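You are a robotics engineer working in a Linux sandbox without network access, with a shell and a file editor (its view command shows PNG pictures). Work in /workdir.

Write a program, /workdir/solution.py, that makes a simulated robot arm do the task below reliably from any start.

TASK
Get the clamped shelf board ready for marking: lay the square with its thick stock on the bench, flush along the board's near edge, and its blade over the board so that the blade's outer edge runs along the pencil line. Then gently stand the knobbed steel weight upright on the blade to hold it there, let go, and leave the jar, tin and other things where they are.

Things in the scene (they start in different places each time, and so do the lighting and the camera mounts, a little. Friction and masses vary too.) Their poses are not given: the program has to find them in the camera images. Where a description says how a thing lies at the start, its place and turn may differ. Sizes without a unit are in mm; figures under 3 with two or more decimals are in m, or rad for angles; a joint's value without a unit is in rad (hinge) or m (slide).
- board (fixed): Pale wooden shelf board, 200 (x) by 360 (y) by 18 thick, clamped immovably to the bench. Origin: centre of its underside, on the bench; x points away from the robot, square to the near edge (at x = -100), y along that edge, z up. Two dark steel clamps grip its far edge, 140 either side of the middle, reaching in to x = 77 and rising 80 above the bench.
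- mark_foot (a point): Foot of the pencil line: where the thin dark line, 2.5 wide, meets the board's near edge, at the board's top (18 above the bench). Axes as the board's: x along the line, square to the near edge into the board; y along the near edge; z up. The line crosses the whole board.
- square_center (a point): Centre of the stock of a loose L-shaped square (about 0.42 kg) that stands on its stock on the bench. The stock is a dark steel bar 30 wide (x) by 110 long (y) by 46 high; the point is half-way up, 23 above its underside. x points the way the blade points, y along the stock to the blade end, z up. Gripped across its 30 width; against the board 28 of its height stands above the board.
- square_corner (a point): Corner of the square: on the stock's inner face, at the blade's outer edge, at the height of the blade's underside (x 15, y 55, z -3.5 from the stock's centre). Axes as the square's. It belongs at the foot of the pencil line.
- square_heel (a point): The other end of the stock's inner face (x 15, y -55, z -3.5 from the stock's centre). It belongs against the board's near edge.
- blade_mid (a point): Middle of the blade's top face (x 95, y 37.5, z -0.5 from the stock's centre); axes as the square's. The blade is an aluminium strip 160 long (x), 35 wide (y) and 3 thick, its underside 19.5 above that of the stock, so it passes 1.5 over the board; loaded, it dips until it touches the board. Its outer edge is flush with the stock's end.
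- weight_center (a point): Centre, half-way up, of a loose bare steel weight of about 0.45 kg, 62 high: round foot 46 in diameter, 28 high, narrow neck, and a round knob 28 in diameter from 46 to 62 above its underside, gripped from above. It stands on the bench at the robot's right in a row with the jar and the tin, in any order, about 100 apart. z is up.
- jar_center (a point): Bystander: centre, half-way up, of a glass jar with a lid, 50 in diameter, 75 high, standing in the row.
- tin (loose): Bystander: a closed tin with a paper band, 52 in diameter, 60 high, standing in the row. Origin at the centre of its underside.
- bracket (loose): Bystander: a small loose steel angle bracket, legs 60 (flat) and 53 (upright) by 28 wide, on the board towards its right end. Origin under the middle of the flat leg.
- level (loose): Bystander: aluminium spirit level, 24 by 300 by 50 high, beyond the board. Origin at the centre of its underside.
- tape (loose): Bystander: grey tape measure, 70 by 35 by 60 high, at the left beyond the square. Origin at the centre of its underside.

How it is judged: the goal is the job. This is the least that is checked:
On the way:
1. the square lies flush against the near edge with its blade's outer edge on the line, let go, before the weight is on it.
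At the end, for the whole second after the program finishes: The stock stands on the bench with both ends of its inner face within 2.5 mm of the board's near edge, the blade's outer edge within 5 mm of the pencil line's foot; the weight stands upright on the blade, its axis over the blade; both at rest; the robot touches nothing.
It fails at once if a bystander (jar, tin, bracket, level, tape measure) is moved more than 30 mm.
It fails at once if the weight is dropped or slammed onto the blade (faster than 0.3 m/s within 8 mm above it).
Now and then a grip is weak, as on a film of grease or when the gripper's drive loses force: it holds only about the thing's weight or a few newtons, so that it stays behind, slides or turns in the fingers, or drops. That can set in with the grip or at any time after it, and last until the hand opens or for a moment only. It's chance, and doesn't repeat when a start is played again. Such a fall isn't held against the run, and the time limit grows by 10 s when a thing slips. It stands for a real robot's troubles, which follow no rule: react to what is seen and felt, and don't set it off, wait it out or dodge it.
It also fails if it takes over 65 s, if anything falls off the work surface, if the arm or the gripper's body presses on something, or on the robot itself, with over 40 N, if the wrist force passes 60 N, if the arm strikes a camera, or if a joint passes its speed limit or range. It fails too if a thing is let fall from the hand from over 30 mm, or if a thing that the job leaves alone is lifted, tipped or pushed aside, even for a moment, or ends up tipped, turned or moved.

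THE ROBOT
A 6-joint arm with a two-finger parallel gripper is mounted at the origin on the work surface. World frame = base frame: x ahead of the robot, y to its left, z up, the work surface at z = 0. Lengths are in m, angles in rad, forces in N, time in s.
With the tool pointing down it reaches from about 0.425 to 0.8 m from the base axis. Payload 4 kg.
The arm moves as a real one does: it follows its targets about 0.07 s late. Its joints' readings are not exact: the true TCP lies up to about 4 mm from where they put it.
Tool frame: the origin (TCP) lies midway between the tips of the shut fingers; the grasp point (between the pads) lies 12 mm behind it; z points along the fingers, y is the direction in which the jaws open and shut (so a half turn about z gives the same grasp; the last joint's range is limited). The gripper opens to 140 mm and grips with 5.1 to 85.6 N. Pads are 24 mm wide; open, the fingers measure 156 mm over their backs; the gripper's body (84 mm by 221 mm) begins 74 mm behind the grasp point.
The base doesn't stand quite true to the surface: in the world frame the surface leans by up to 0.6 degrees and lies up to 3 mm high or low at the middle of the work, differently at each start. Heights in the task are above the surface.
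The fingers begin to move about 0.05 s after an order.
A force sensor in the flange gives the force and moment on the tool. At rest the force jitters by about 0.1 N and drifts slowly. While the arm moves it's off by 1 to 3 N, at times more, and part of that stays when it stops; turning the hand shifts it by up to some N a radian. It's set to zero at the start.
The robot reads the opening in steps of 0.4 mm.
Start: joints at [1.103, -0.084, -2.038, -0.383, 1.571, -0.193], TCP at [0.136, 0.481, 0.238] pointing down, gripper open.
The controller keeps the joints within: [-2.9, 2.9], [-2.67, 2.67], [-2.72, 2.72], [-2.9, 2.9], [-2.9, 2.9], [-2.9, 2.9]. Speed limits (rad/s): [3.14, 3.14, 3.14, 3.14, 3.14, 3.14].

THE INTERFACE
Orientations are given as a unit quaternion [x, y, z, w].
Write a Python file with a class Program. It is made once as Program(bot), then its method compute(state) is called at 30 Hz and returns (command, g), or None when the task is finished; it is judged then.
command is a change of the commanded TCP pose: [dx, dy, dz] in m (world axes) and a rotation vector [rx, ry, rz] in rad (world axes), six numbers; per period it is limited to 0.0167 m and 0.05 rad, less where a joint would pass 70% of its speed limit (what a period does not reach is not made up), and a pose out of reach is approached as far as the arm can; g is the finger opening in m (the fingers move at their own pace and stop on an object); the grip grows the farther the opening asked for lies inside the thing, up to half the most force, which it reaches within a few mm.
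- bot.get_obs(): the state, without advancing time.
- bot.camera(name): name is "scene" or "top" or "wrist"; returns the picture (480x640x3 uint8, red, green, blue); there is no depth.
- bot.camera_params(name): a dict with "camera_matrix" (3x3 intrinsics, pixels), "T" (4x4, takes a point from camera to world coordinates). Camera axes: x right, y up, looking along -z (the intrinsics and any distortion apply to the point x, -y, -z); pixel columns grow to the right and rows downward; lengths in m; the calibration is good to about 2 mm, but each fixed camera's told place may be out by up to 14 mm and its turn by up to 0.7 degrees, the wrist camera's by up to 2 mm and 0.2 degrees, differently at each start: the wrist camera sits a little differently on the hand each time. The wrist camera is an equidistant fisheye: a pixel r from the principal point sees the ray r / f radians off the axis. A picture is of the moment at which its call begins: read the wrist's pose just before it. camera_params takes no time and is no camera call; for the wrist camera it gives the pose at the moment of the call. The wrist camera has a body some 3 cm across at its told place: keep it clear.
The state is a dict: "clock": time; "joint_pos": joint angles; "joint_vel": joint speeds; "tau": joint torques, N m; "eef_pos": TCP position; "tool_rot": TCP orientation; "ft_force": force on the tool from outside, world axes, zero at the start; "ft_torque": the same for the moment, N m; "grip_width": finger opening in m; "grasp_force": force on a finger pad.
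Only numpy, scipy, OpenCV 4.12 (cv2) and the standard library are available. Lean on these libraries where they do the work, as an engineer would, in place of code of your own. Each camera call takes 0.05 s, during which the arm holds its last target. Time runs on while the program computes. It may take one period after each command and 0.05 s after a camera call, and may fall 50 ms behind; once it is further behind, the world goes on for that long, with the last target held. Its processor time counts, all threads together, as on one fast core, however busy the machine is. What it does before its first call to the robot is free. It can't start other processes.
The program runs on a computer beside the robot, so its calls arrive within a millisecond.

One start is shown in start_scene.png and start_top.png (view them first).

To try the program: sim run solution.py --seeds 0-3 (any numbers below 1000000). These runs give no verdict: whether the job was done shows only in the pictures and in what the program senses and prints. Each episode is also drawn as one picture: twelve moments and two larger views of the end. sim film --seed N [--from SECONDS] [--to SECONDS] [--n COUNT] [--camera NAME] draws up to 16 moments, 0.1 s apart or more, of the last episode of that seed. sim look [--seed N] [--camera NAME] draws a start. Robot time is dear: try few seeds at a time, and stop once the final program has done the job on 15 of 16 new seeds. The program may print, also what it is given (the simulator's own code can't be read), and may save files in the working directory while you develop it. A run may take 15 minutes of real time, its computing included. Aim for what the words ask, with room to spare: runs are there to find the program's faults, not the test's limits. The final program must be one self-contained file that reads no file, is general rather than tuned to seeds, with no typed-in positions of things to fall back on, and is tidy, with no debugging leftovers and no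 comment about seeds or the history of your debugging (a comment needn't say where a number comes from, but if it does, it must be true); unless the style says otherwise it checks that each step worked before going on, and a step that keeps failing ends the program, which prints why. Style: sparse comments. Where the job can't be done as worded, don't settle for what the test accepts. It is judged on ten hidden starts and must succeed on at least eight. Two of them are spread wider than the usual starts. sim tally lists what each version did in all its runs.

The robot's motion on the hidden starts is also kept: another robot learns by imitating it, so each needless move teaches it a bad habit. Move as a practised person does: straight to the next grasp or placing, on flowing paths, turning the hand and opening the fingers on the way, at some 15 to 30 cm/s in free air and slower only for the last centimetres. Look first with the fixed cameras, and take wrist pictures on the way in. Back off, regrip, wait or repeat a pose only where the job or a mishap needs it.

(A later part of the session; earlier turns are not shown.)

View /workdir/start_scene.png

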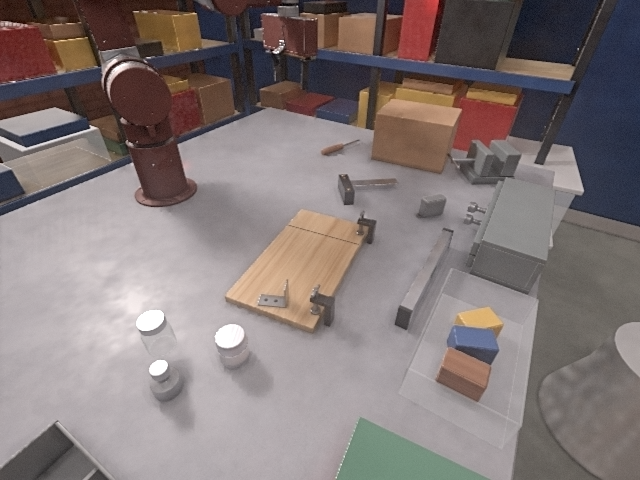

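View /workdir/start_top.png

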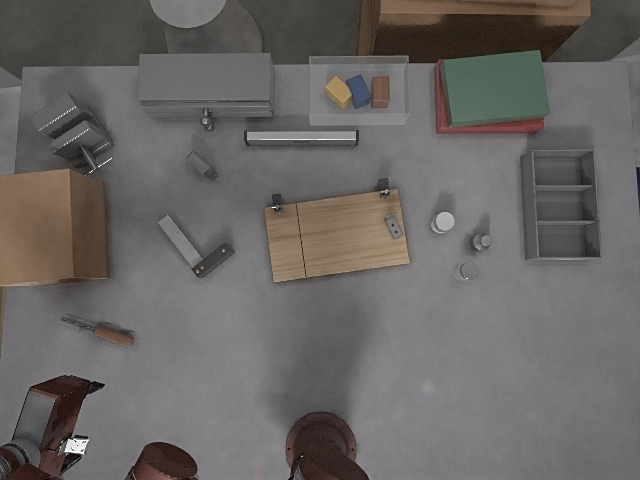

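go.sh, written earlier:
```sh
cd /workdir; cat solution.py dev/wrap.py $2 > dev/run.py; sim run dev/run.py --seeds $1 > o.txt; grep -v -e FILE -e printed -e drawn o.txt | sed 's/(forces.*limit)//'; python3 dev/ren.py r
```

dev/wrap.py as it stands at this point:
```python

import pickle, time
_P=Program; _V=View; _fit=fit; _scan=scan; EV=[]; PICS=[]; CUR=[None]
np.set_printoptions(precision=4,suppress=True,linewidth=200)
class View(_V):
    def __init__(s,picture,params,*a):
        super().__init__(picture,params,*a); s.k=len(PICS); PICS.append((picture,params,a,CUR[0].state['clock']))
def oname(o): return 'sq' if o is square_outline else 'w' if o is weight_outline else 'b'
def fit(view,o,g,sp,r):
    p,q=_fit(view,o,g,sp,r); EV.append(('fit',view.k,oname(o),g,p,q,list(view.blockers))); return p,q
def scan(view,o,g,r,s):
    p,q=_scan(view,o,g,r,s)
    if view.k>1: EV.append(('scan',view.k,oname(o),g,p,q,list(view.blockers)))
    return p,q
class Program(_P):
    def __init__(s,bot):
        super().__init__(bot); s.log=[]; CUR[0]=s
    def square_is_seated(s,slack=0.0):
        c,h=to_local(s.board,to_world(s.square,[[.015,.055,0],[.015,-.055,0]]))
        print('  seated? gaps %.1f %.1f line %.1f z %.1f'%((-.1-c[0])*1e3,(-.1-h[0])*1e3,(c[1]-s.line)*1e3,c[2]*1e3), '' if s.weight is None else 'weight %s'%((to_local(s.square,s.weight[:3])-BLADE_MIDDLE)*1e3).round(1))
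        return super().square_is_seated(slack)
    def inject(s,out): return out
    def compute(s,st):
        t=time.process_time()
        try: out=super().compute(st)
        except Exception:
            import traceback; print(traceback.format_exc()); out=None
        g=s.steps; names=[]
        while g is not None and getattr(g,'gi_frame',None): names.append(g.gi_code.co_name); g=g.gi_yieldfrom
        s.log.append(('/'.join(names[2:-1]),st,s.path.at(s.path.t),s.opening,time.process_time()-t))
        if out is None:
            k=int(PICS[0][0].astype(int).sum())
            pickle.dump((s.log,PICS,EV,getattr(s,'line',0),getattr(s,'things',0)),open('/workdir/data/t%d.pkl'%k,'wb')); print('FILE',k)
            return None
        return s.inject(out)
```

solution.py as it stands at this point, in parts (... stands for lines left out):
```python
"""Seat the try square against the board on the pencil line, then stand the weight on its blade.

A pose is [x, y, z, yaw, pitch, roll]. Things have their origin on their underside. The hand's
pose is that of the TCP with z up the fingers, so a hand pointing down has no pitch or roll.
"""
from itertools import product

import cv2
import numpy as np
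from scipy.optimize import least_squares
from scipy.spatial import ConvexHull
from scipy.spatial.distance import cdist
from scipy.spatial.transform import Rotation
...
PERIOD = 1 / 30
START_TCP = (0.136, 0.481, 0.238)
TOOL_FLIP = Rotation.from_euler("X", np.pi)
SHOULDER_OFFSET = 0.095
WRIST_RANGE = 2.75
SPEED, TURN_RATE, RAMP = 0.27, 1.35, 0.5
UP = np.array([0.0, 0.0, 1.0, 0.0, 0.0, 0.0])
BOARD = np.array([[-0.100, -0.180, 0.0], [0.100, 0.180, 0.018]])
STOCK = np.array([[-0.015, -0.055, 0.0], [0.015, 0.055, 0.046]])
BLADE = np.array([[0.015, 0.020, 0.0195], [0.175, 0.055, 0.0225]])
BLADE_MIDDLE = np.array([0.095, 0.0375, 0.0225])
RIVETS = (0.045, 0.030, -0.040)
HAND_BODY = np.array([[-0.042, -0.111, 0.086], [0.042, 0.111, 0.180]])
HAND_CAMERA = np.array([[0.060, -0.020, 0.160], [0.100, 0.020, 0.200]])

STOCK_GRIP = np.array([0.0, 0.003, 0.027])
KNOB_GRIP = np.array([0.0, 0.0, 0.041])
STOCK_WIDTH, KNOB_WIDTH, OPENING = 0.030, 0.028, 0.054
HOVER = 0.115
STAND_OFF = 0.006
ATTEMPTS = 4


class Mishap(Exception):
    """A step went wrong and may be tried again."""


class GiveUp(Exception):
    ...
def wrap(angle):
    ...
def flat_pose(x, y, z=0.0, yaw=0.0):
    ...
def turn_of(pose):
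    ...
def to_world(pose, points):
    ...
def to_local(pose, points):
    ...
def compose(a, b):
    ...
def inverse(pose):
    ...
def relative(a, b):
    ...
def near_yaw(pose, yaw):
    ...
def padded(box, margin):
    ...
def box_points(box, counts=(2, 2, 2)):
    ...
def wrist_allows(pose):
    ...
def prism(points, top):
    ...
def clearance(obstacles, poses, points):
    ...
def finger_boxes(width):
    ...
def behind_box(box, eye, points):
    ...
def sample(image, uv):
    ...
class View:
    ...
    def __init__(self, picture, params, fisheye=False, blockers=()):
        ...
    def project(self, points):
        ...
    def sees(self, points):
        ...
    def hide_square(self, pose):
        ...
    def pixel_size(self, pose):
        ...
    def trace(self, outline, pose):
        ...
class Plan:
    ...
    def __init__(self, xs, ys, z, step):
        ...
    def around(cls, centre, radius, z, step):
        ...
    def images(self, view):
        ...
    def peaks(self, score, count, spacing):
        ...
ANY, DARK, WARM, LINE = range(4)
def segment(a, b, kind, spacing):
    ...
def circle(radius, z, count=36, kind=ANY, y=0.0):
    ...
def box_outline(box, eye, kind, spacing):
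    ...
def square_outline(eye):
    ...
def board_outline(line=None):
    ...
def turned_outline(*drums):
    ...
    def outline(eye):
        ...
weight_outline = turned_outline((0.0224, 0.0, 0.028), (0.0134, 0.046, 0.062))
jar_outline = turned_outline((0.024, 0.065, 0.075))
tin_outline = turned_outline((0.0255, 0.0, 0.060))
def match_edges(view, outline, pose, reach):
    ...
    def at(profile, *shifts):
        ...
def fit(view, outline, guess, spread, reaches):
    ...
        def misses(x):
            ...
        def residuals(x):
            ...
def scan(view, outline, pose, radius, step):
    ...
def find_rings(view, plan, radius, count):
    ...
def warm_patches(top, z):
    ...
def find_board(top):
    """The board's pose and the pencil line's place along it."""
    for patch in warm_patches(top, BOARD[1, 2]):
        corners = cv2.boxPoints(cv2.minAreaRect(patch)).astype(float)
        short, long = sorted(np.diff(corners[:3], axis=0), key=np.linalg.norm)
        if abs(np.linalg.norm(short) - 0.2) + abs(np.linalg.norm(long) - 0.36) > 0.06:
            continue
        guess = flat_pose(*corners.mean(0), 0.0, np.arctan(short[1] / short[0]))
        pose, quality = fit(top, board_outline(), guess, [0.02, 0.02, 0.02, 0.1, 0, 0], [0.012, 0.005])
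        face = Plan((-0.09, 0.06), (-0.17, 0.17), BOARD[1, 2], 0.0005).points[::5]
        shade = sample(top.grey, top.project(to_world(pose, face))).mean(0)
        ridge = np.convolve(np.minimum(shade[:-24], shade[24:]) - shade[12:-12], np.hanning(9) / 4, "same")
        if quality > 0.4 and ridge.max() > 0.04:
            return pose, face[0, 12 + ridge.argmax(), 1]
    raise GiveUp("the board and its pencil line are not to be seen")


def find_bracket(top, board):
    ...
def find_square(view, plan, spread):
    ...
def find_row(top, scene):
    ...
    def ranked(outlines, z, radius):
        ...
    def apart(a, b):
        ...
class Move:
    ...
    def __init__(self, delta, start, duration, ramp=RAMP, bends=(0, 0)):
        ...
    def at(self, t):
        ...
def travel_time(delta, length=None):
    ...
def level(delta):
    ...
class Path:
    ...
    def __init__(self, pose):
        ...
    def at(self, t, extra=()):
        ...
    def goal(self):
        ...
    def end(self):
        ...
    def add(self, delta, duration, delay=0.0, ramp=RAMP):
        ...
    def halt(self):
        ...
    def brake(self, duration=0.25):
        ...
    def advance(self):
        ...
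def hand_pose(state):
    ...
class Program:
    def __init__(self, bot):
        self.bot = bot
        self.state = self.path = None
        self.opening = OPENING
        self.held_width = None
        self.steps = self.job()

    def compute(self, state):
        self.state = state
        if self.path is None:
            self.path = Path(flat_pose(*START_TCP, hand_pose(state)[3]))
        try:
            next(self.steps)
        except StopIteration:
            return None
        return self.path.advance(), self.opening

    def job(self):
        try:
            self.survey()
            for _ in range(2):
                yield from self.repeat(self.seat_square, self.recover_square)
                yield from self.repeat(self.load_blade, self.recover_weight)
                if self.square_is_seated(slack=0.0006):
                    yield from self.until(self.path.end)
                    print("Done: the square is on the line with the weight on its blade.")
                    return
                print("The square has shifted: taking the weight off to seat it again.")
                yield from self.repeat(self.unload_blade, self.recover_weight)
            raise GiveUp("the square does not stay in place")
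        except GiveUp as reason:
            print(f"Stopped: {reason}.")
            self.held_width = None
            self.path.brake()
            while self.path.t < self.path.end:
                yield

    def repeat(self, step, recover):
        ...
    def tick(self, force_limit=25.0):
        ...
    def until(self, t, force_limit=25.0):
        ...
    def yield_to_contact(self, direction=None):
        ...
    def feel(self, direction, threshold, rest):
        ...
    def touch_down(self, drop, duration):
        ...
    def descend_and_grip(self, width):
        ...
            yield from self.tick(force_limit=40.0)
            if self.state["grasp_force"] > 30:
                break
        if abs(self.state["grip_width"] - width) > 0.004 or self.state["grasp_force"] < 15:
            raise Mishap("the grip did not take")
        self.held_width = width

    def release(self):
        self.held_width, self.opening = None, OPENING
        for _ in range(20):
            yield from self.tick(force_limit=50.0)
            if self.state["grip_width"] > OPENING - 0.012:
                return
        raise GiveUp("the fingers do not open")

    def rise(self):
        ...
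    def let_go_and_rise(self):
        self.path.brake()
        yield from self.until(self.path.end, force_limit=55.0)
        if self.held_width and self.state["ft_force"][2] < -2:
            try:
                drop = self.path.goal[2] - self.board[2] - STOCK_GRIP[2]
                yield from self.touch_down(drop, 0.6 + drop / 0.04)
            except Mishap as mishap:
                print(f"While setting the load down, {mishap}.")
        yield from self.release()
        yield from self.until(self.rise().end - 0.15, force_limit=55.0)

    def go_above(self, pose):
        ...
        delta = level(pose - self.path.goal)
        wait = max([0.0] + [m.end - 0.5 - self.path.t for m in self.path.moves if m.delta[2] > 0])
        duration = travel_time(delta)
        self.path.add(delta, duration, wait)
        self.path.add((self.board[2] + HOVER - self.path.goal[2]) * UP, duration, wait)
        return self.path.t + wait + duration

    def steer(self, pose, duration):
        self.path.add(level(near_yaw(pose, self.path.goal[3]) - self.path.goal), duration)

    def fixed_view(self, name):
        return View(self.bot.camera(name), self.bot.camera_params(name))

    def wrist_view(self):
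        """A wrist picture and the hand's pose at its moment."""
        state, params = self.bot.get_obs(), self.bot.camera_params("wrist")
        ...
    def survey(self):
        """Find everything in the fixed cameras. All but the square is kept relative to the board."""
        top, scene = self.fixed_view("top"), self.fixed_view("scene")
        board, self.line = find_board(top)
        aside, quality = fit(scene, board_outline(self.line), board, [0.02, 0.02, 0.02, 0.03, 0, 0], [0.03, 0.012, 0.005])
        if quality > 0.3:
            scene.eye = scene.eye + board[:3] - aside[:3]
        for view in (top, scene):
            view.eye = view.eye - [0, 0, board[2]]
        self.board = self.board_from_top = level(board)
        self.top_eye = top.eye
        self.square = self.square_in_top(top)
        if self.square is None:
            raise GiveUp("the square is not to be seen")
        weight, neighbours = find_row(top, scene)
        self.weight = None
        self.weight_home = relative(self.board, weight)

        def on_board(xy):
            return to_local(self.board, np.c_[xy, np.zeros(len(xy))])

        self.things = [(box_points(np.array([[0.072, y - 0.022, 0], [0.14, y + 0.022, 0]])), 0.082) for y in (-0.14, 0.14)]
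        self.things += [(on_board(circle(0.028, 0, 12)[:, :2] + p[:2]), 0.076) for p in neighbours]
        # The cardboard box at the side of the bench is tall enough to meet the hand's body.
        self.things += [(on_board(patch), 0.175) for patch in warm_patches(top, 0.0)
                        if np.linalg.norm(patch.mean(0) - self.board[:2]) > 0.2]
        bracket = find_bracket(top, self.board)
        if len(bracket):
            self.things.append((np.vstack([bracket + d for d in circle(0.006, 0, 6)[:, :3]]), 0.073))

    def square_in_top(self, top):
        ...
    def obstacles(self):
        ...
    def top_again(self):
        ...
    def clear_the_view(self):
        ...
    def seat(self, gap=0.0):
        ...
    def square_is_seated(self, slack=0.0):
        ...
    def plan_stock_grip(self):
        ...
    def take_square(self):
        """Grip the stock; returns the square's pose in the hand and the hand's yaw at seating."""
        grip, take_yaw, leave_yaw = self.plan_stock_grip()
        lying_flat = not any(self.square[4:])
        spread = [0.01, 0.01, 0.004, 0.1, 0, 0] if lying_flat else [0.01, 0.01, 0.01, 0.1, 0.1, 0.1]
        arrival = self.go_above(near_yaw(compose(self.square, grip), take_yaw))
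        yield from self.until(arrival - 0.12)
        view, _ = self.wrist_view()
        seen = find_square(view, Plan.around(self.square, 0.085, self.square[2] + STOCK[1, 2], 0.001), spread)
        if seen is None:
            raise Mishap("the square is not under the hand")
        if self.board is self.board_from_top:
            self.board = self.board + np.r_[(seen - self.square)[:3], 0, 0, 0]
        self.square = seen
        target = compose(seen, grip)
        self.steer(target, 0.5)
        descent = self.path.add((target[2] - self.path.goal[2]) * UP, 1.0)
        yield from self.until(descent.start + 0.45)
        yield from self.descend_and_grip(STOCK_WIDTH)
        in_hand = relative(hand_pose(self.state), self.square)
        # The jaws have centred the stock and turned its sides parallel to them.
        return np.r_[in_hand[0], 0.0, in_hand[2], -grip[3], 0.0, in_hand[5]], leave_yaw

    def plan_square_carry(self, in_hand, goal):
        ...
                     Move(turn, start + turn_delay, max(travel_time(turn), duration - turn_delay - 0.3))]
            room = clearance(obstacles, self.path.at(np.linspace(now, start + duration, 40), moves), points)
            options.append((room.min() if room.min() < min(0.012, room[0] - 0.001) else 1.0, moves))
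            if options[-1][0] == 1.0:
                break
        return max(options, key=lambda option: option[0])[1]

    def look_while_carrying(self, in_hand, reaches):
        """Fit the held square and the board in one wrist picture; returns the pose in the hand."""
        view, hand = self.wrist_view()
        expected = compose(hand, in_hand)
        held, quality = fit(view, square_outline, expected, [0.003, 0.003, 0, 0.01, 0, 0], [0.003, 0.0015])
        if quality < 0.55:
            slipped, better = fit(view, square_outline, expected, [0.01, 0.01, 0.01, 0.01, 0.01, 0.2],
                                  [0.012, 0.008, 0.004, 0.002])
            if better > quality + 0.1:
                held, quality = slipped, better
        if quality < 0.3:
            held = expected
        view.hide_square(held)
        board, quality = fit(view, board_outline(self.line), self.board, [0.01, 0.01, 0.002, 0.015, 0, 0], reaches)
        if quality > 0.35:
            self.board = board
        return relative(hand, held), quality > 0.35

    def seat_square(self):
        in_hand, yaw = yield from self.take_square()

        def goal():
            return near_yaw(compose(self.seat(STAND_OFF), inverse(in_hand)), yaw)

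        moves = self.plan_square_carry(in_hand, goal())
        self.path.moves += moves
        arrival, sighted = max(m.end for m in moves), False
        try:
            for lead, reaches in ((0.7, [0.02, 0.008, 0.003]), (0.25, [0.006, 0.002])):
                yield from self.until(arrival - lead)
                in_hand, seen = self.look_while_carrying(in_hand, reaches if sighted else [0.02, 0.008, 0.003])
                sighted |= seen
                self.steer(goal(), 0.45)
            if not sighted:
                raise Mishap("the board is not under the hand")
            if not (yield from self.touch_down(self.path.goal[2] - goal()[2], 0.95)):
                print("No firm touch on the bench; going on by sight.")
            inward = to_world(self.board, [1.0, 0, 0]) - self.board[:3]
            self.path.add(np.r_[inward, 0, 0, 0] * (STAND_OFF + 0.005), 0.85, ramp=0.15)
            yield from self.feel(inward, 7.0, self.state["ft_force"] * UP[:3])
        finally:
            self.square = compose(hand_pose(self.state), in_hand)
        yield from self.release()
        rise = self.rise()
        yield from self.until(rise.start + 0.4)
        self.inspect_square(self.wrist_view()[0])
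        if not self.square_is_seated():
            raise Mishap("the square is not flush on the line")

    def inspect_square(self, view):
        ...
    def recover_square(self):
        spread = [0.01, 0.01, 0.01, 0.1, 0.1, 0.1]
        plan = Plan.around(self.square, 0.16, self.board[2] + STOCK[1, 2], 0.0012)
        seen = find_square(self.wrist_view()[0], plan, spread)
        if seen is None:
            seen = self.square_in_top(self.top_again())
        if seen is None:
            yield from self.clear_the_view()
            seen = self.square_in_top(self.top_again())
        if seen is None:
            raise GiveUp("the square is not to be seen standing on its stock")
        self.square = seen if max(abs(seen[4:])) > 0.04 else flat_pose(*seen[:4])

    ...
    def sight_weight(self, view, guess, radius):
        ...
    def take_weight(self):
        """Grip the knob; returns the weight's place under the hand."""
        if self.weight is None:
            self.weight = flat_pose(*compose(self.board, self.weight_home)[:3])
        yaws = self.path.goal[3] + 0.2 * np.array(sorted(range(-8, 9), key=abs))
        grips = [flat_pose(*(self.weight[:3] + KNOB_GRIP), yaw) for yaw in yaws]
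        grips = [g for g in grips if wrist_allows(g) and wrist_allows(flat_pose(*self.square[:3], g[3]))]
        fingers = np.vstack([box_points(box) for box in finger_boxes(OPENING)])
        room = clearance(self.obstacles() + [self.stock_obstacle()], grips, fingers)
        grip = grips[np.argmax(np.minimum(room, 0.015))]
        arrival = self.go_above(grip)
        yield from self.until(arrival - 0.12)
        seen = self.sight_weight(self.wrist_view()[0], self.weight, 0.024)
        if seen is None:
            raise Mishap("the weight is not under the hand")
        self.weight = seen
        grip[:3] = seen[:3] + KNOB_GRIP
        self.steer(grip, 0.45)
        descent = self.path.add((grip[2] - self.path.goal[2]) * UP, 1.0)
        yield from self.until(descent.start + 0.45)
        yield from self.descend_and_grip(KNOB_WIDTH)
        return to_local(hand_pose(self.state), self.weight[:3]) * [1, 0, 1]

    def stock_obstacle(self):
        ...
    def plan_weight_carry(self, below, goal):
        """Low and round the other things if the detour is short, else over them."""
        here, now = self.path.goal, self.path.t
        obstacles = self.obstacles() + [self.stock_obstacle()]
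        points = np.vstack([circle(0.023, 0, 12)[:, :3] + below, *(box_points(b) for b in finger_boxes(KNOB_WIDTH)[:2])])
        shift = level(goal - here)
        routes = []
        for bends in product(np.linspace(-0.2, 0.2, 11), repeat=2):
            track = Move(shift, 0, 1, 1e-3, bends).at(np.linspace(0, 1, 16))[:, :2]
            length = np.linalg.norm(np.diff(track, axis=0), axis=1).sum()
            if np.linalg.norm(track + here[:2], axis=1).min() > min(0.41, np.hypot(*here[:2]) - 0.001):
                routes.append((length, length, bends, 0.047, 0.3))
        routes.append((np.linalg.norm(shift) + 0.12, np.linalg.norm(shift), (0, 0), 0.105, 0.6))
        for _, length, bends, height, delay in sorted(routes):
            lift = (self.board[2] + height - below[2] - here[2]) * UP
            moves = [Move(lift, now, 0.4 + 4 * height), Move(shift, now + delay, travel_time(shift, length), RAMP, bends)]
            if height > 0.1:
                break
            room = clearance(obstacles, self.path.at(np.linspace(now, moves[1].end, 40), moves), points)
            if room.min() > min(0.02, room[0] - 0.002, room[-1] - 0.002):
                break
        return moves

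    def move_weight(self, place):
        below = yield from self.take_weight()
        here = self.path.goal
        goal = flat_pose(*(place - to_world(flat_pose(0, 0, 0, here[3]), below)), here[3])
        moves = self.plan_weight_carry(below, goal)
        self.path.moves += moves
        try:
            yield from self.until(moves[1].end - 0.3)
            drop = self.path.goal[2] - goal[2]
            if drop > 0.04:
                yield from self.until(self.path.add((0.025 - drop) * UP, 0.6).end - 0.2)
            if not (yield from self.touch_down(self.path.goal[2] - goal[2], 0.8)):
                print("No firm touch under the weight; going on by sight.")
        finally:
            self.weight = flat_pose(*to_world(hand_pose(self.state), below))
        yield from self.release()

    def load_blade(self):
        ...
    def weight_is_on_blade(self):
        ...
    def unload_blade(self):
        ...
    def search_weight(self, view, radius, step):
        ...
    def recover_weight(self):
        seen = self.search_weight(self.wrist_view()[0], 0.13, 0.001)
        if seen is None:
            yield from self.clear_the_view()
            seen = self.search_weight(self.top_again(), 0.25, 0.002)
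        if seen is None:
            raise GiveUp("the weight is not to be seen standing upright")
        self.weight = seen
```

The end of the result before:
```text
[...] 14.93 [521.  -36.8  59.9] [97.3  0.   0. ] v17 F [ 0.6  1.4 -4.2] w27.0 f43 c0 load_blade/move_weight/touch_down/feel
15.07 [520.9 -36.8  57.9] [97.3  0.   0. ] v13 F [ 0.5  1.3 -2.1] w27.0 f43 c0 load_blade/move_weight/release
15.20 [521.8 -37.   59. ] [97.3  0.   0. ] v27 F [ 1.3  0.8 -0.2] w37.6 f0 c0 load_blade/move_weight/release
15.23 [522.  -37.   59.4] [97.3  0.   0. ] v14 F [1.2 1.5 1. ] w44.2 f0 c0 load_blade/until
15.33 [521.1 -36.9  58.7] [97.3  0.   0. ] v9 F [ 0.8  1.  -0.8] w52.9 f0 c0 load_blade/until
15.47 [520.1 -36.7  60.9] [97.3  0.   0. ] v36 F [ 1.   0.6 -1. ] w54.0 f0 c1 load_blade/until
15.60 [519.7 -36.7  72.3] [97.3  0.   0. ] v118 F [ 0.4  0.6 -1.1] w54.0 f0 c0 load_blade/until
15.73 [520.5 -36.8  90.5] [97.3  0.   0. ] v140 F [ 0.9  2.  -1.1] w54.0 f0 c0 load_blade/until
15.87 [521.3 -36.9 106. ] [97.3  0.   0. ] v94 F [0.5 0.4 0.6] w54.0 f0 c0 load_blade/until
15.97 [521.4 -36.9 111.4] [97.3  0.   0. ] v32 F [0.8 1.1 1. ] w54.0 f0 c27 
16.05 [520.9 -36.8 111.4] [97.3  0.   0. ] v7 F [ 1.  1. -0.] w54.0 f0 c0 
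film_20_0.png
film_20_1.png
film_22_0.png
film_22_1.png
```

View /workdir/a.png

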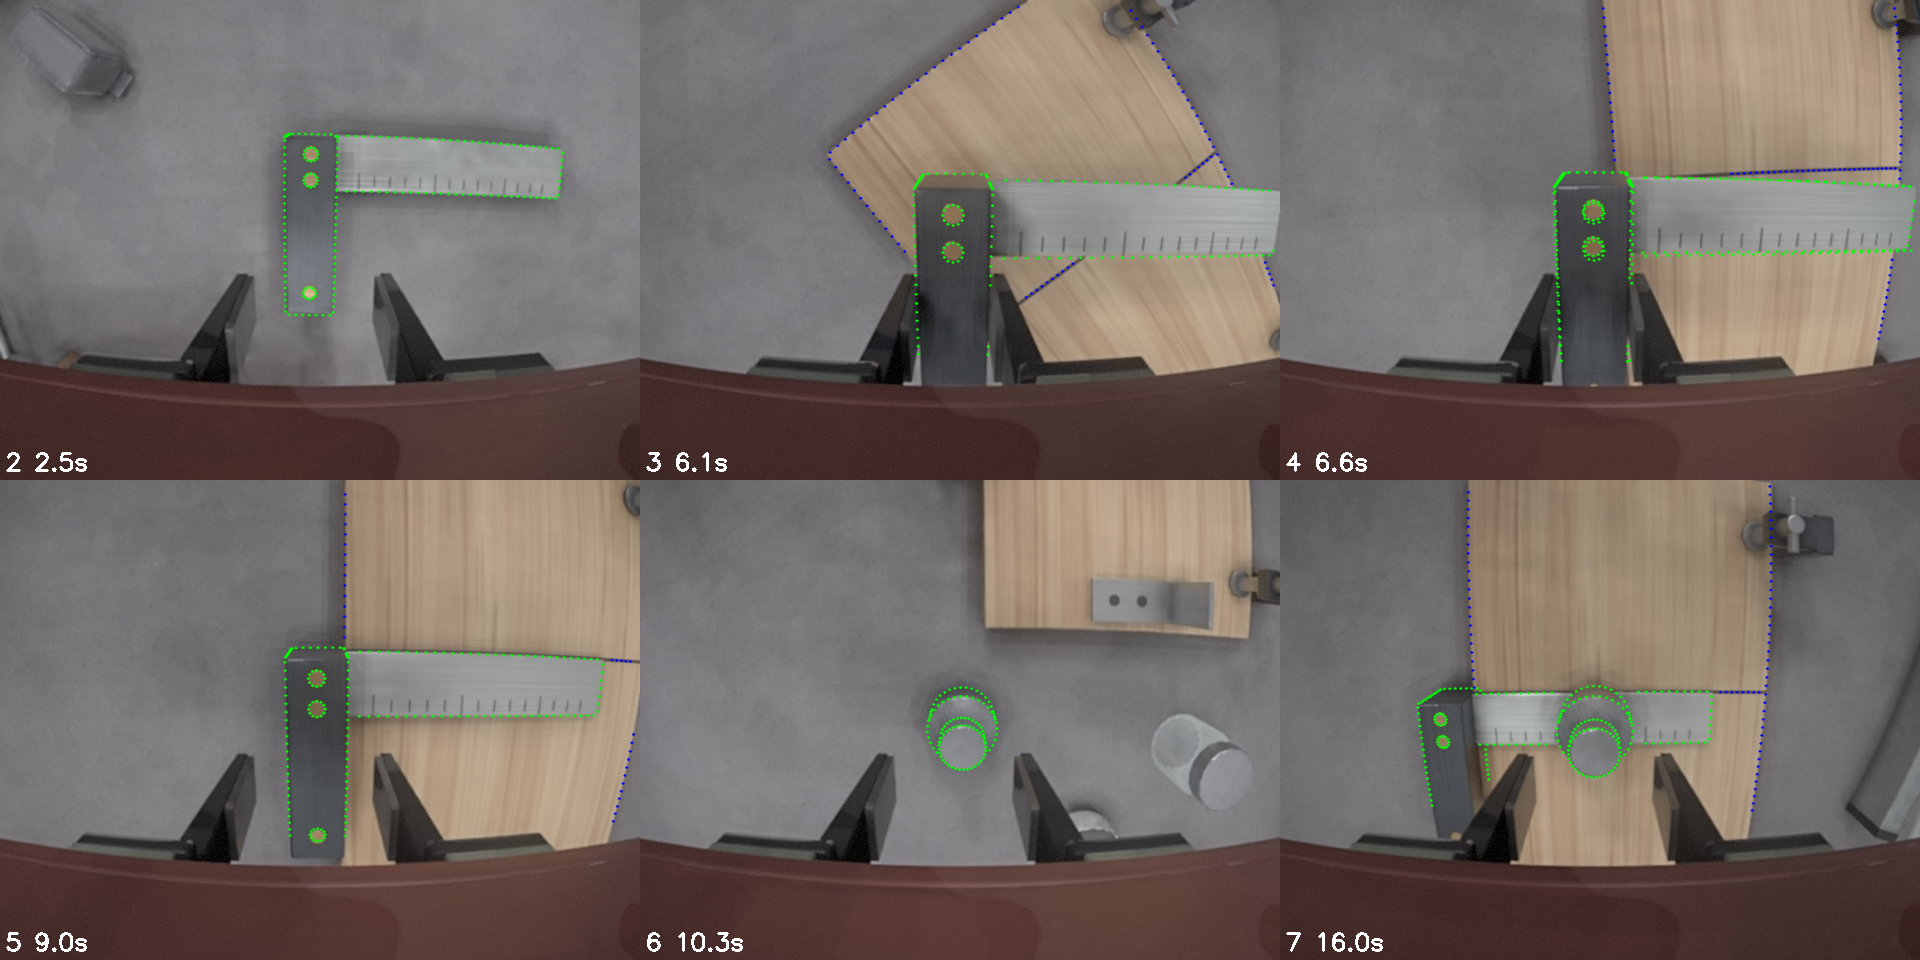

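```bash
cd /workdir; python3 - <<'E'
s=open('solution.py').read()
def rep(a,b):
    global s
    assert s.count(a)==1,(s.count(a),a)
    s=s.replace(a,b)
def between(a,b,new):
    global s
    i=s.index(a); j=s.index(b,i); s=s[:i]+new+s[j:]
rep("from itertools import product","from collections import deque\nfrom itertools import product")
rep('''        guess = flat_pose(*corners.mean(0), 0.0, np.arctan(short[1] / short[0]))
''','''        guess = flat_pose(*corners.mean(0), 0.0, wrap(2 * np.arctan2(short[1], short[0])) / 2)
        if abs(guess[3]) > np.pi / 4:
            continue
''')
rep('''        self.held_width = None
        self.steps''','''        self.held_width = None
        self.forces = deque(maxlen=15)
        self.steps''')
rep('''        self.state = state
''','''        self.state = state
        self.forces.append(state["ft_force"])
''')
between("    def feel(","    def release(",'''    def feel(self, direction, threshold):
        """Follow the path until the force against the direction rises; returns whether it did."""
        rest, before = np.median(self.forces, axis=0), 0.0
        while self.path.t < self.path.end:
            yield from self.tick(force_limit=40.0)
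            push = (rest - self.state["ft_force"]) @ direction
            if push > threshold and push + before > 1.6 * threshold:
                self.yield_to_contact(direction)
                return True
            before = push
        return False

    def lower(self, drop):
        """Start down, ever slower, to creep over the last 4 mm of the drop and OVERRUN beyond it."""
        duration = min(0.7 + 6 * drop, max(drop - 0.004, 0.001) / 0.025)
        creep = 0.013 * duration + 0.004 + OVERRUN
        rest = drop + OVERRUN - creep
        medium = min(rest, 0.03 * max(duration - 0.25, 0))
        self.path.add(-creep * UP, creep / 0.013 + 0.1, ramp=0.1)
        self.path.add(-medium * UP, duration, ramp=0.25)
        self.path.add((medium - rest) * UP, max(duration - 0.35, duration / 2))

    def approach(self, grip):
        """Fly over a grip and start down to it; returns a wrist picture taken on the way."""
        arrival = self.go_above(grip)
        self.path.add((grip[2] - self.path.goal[2]) * UP, 1.2, arrival - 0.35 - self.path.t)
        yield from self.until(arrival - 0.15)
        return self.wrist_view()[0]

    def grip(self, pose, width):
        yield from self.until(self.steer(pose).end - 0.1)
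        if (yield from self.feel(-UP[:3], 9.0)):
            raise Mishap("the fingers came down on something")
        for _ in range(2):
            self.opening, widths = width - 0.010, []
            while len(widths) < 8 or widths[-3] - widths[-1] > 0.001:
                yield from self.tick(force_limit=40.0)
                widths.append(self.state["grip_width"])
                if self.state["grasp_force"] > 30:
                    break
            if abs(widths[-1] - width) > 0.004:
                raise Mishap("the fingers did not close on the thing")
            if self.state["grasp_force"] > 15:
                self.held_width = width
                return
            print("The grip feels weak: gripping again.")
            yield from self.release()
        raise Mishap("the grip stays weak")

''')
rep("STAND_OFF = 0.006\n","STAND_OFF = 0.006\nOVERRUN = 0.006\n")
rep('''        if self.held_width and self.state["ft_force"][2] < -2:
            try:
                drop = self.path.goal[2] - self.board[2] - STOCK_GRIP[2]
                yield from self.touch_down(drop, 0.6 + drop / 0.04)
''','''        if self.held_width:
            drop = self.path.goal[2] - self.board[2] - STOCK_GRIP[2] + 0.003
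            self.path.add(-drop * UP, 0.3 + abs(drop) / 0.03, ramp=0.2)
            try:
                yield from self.feel(-UP[:3], 4.0)
''')
between("    def steer(","    def fixed_view",'''    def steer(self, pose):
        """Blend in a correction so that the path ends at this pose."""
        delta = near_yaw(pose, self.path.goal[3]) - self.path.goal
        return self.path.add(delta, max(travel_time(delta) - 0.3, 0.45))

    def look_over(self, thing):
        pose = flat_pose(*thing[:3], self.path.goal[3])
        if np.linalg.norm(pose[:2] - self.path.goal[:2]) > 0.015:
            yield from self.until(self.go_above(pose) - 0.1)
        return self.wrist_view()[0]

''')
between("        arrival = self.go_above(near_yaw(compose(self.square, grip)","        seen = find_square(view, Plan.around(self.square, 0.085",'''        view = yield from self.approach(near_yaw(compose(self.square, grip), take_yaw))
''')
between("        if self.board is self.board_from_top:","        in_hand = relative(",'''        if not self.anchored:
            self.board, self.anchored = self.board + np.r_[(seen - self.square)[:3], 0, 0, 0], True
        self.square = seen
        yield from self.grip(compose(seen, grip), STOCK_WIDTH)
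''')
rep('''        self.top_eye = top.eye
''','''        self.top_eye, self.anchored = top.eye, False
''')
between("        try:\n            for lead, reaches","        finally:",'''        try:
            yield from self.until(arrival - 0.75)
            in_hand, sighted = self.look_while_carrying(in_hand, coarse=True)
            self.steer(goal() + (self.path.goal[2] - goal()[2]) * UP)
            yield from self.until(arrival - 0.45)
            self.lower(self.path.goal[2] - goal()[2])
            yield from self.until(arrival - 0.25)
            in_hand, sighted_again = self.look_while_carrying(in_hand, coarse=not sighted)
            if not (sighted or sighted_again):
                raise Mishap("the board is not under the hand")
            yield from self.until(self.steer(goal() - OVERRUN * UP).start + 0.15)
            if not (yield from self.feel(-UP[:3], 4.0)):
                print("No firm touch on the bench; going on by sight.")
            inward = to_world(self.board, [1.0, 0, 0]) - self.board[:3]
            self.path.add(np.r_[inward, 0, 0, 0] * (STAND_OFF + OVERRUN), 0.9, ramp=0.15)
            yield from self.feel(inward, 7.0)
''')
rep("arrival, sighted = max(m.end for m in moves), False","arrival = max(m.end for m in moves)")
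rep("def look_while_carrying(self, in_hand, reaches):","def look_while_carrying(self, in_hand, coarse):")
rep('''one wrist picture; returns the pose in the hand."""''','''one wrist picture.
        Returns the square's pose in the hand and whether the board was seen."""''')
rep('''        view.hide_square(held)
''','''        view.hide_square(held)
        reaches = [0.02, 0.008, 0.003] if coarse else [0.006, 0.002]
''')
rep('''        plan = Plan.around(self.square, 0.16, self.board[2] + STOCK[1, 2], 0.0012)
        seen = find_square(self.wrist_view()[0], plan, spread)
''','''        view = yield from self.look_over(self.square)
        seen = find_square(view, Plan.around(self.square, 0.15, self.board[2] + STOCK[1, 2], 0.0012), spread)
''')
between("        arrival = self.go_above(grip)\n        yield from self.until(arrival - 0.12)","        if seen is None:",'''        seen = self.sight_weight((yield from self.approach(grip)), self.weight, 0.024)
''')
between("        grip[:3] = seen[:3]","        return to_local(hand_pose",'''        yield from self.grip(flat_pose(*(seen[:3] + KNOB_GRIP), grip[3]), KNOB_WIDTH)
''')
rep('''                routes.append((length, length, bends, 0.047, 0.3))
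        routes.append((np.linalg.norm(shift) + 0.12, np.linalg.norm(shift), (0, 0), 0.105, 0.6))
        for _, length, bends, height, delay in sorted(routes):
''','''                routes += [(length + cost, length, bends, height) for cost, height in ((0, 0.047), (0.03, 0.064))]
        routes.append((np.linalg.norm(shift) + 0.13, np.linalg.norm(shift), (0, 0), 0.105))
        for _, length, bends, height in sorted(routes):
''')
rep("Move(shift, now + delay, travel","Move(shift, now + 0.1 + 4.5 * height, travel")
rep("min(0.02, room[0] - 0.002","min(0.016, room[0] - 0.002")
between("            yield from self.until(moves[1].end - 0.3)",'                print("No firm touch under','''            drop = self.path.goal[2] - goal[2]
            yield from self.until(moves[1].end - 0.25 - 2.5 * drop)
            self.lower(drop)
            yield from self.until(moves[1].end - 0.1)
            if not (yield from self.feel(-UP[:3], 4.0)):
''')
rep("seen = self.search_weight(self.wrist_view()[0], 0.13, 0.001)","seen = self.search_weight((yield from self.look_over(self.weight)), 0.13, 0.001)")
open('solution.py','w').write(s)
E
python3 - <<'E'
s=open('/workdir/dev/wrap.py').read()
s=s.replace("    def inject(","""    def plan_weight_carry(s,b,g):
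        m=super().plan_weight_carry(b,g); print('  route lift %.0f bends %.2f %.2f'%(m[0].delta[2]*1e3,*np.linalg.norm(m[1].bends,axis=1))); return m
    def plan_square_carry(s,b,g):
        m=super().plan_square_carry(b,g); print('  carry lift %.0f turn %.0f delay %.1f'%(m[0].delta[2]*1e3,m[2].delta[3]*57.3,m[2].start-m[1].start), 'hand',s.path.goal[3:]*57.3); return m
    def inject(""")
open('/workdir/dev/wrap.py','w').write(s)
E
bash dev/go.sh 2-7
```

```text
seed 2: ran (15.12 s, 0.18 s of it while the program computed)
  peaks : {'wrist_N': 51.2, 'joint_speed': 0.47}
      carry lift 56 turn 58 delay 0.0 hand [24.825  0.     0.   ]
      seated? gaps 2.2 4.1 line 3.2 z 0.0 
    7.5 s: the square is not flush on the line.
    10.5 s: the hand met something unexpected.
    10.5 s: the hand met something unexpected.
    13.6 s: the hand met something unexpected.
    Stopped: 4 tries failed, the last because the hand met something unexpected.
seed 3: ran (16.59 s, 0.19 s of it while the program computed)
  peaks : {'wrist_N': 16.29, 'joint_speed': 0.3}
      carry lift 56 turn -113 delay 0.0 hand [24.7451  0.      0.    ]
      seated? gaps 1.3 -0.1 line -2.5 z 0.0 
      route lift 54 bends 0.04 0.04
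    No firm touch under the weight; going on by sight.
      seated? gaps 1.9 1.1 line -3.4 z 0.0 weight [-0.2  0.8 -2.5]
      seated? gaps 1.9 1.1 line -3.4 z 0.0 weight [-0.2  0.8 -2.5]
    Done: the square is on the line with the weight on its blade.
seed 4: ran (16.69 s, 0.26 s of it while the program computed)
  peaks : {'wrist_N': 14.72, 'joint_speed': 0.51}
      carry lift 56 turn 74 delay 0.0 hand [7.9835 0.     0.    ]
      seated? gaps 0.6 0.4 line -0.6 z 0.0 
      route lift 66 bends 0.20 0.08
      seated? gaps 0.4 0.3 line -0.2 z 0.0 weight [ 3.5 -0.2 -3.1]
      seated? gaps 0.4 0.3 line -0.2 z 0.0 weight [ 3.5 -0.2 -3.1]
    Done: the square is on the line with the weight on its blade.
seed 5: ran (18.13 s, 0.27 s of it while the program computed)
  peaks : {'wrist_N': 13.23, 'joint_speed': 0.56}
      carry lift 56 turn 161 delay 0.0 hand [-75.0211   0.       0.    ]
      seated? gaps -0.5 -1.5 line -1.8 z 0.0 
      route lift 72 bends 0.12 0.08
    No firm touch under the weight; going on by sight.
      seated? gaps 0.8 0.3 line -2.1 z -2.8 weight [ 0.7 -0.1 -0.2]
      seated? gaps 0.8 0.3 line -2.1 z -2.8 weight [ 0.7 -0.1 -0.2]
    Done: the square is on the line with the weight on its blade.
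seed 6: ran (21.85 s, 0.32 s of it while the program computed)
  peaks : {'wrist_N': 17.52, 'joint_speed': 0.42}
      carry lift 80 turn 58 delay 0.0 hand [30.3451  0.      0.    ]
    3.9 s: the load slipped out of the fingers.
      carry lift 81 turn 58 delay 0.0 hand [30.3827  0.      0.    ]
      seated? gaps 0.4 -0.0 line 0.1 z 0.0 
      route lift 67 bends 0.20 0.16
      seated? gaps 0.5 -0.1 line -0.7 z 0.0 weight [ 4.4 -0.8 -4.9]
      seated? gaps 0.5 -0.1 line -0.7 z 0.0 weight [ 4.4 -0.8 -4.9]
    Done: the square is on the line with the weight on its blade.
seed 7: ran (36.78 s, 0.41 s of it while the program computed)
  peaks : {'wrist_N': 33.84, 'joint_speed': 0.5}
      carry lift 81 turn 120 delay 0.0 hand [-34.1729  25.785   -0.    ]
      seated? gaps 1.3 1.1 line 0.7 z -3.0 
      route lift 71 bends 0.20 0.12
      seated? gaps 0.4 1.5 line 4.7 z 0.0 weight [ 2.7 -3.6 -1.5]
      seated? gaps 0.4 1.5 line 4.7 z 0.0 weight [ 2.7 -3.6 -1.5]
    The square has shifted: taking the weight off to seat it again.
      route lift 42 bends 0.12 0.20
    26.1 s: the hand met something unexpected.
    29.1 s: the hand met something unexpected.
    32.1 s: the hand met something unexpected.
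    35.2 s: the hand met something unexpected.
    Stopped: 4 tries failed, the last because the hand met something unexpected.
6 run
```

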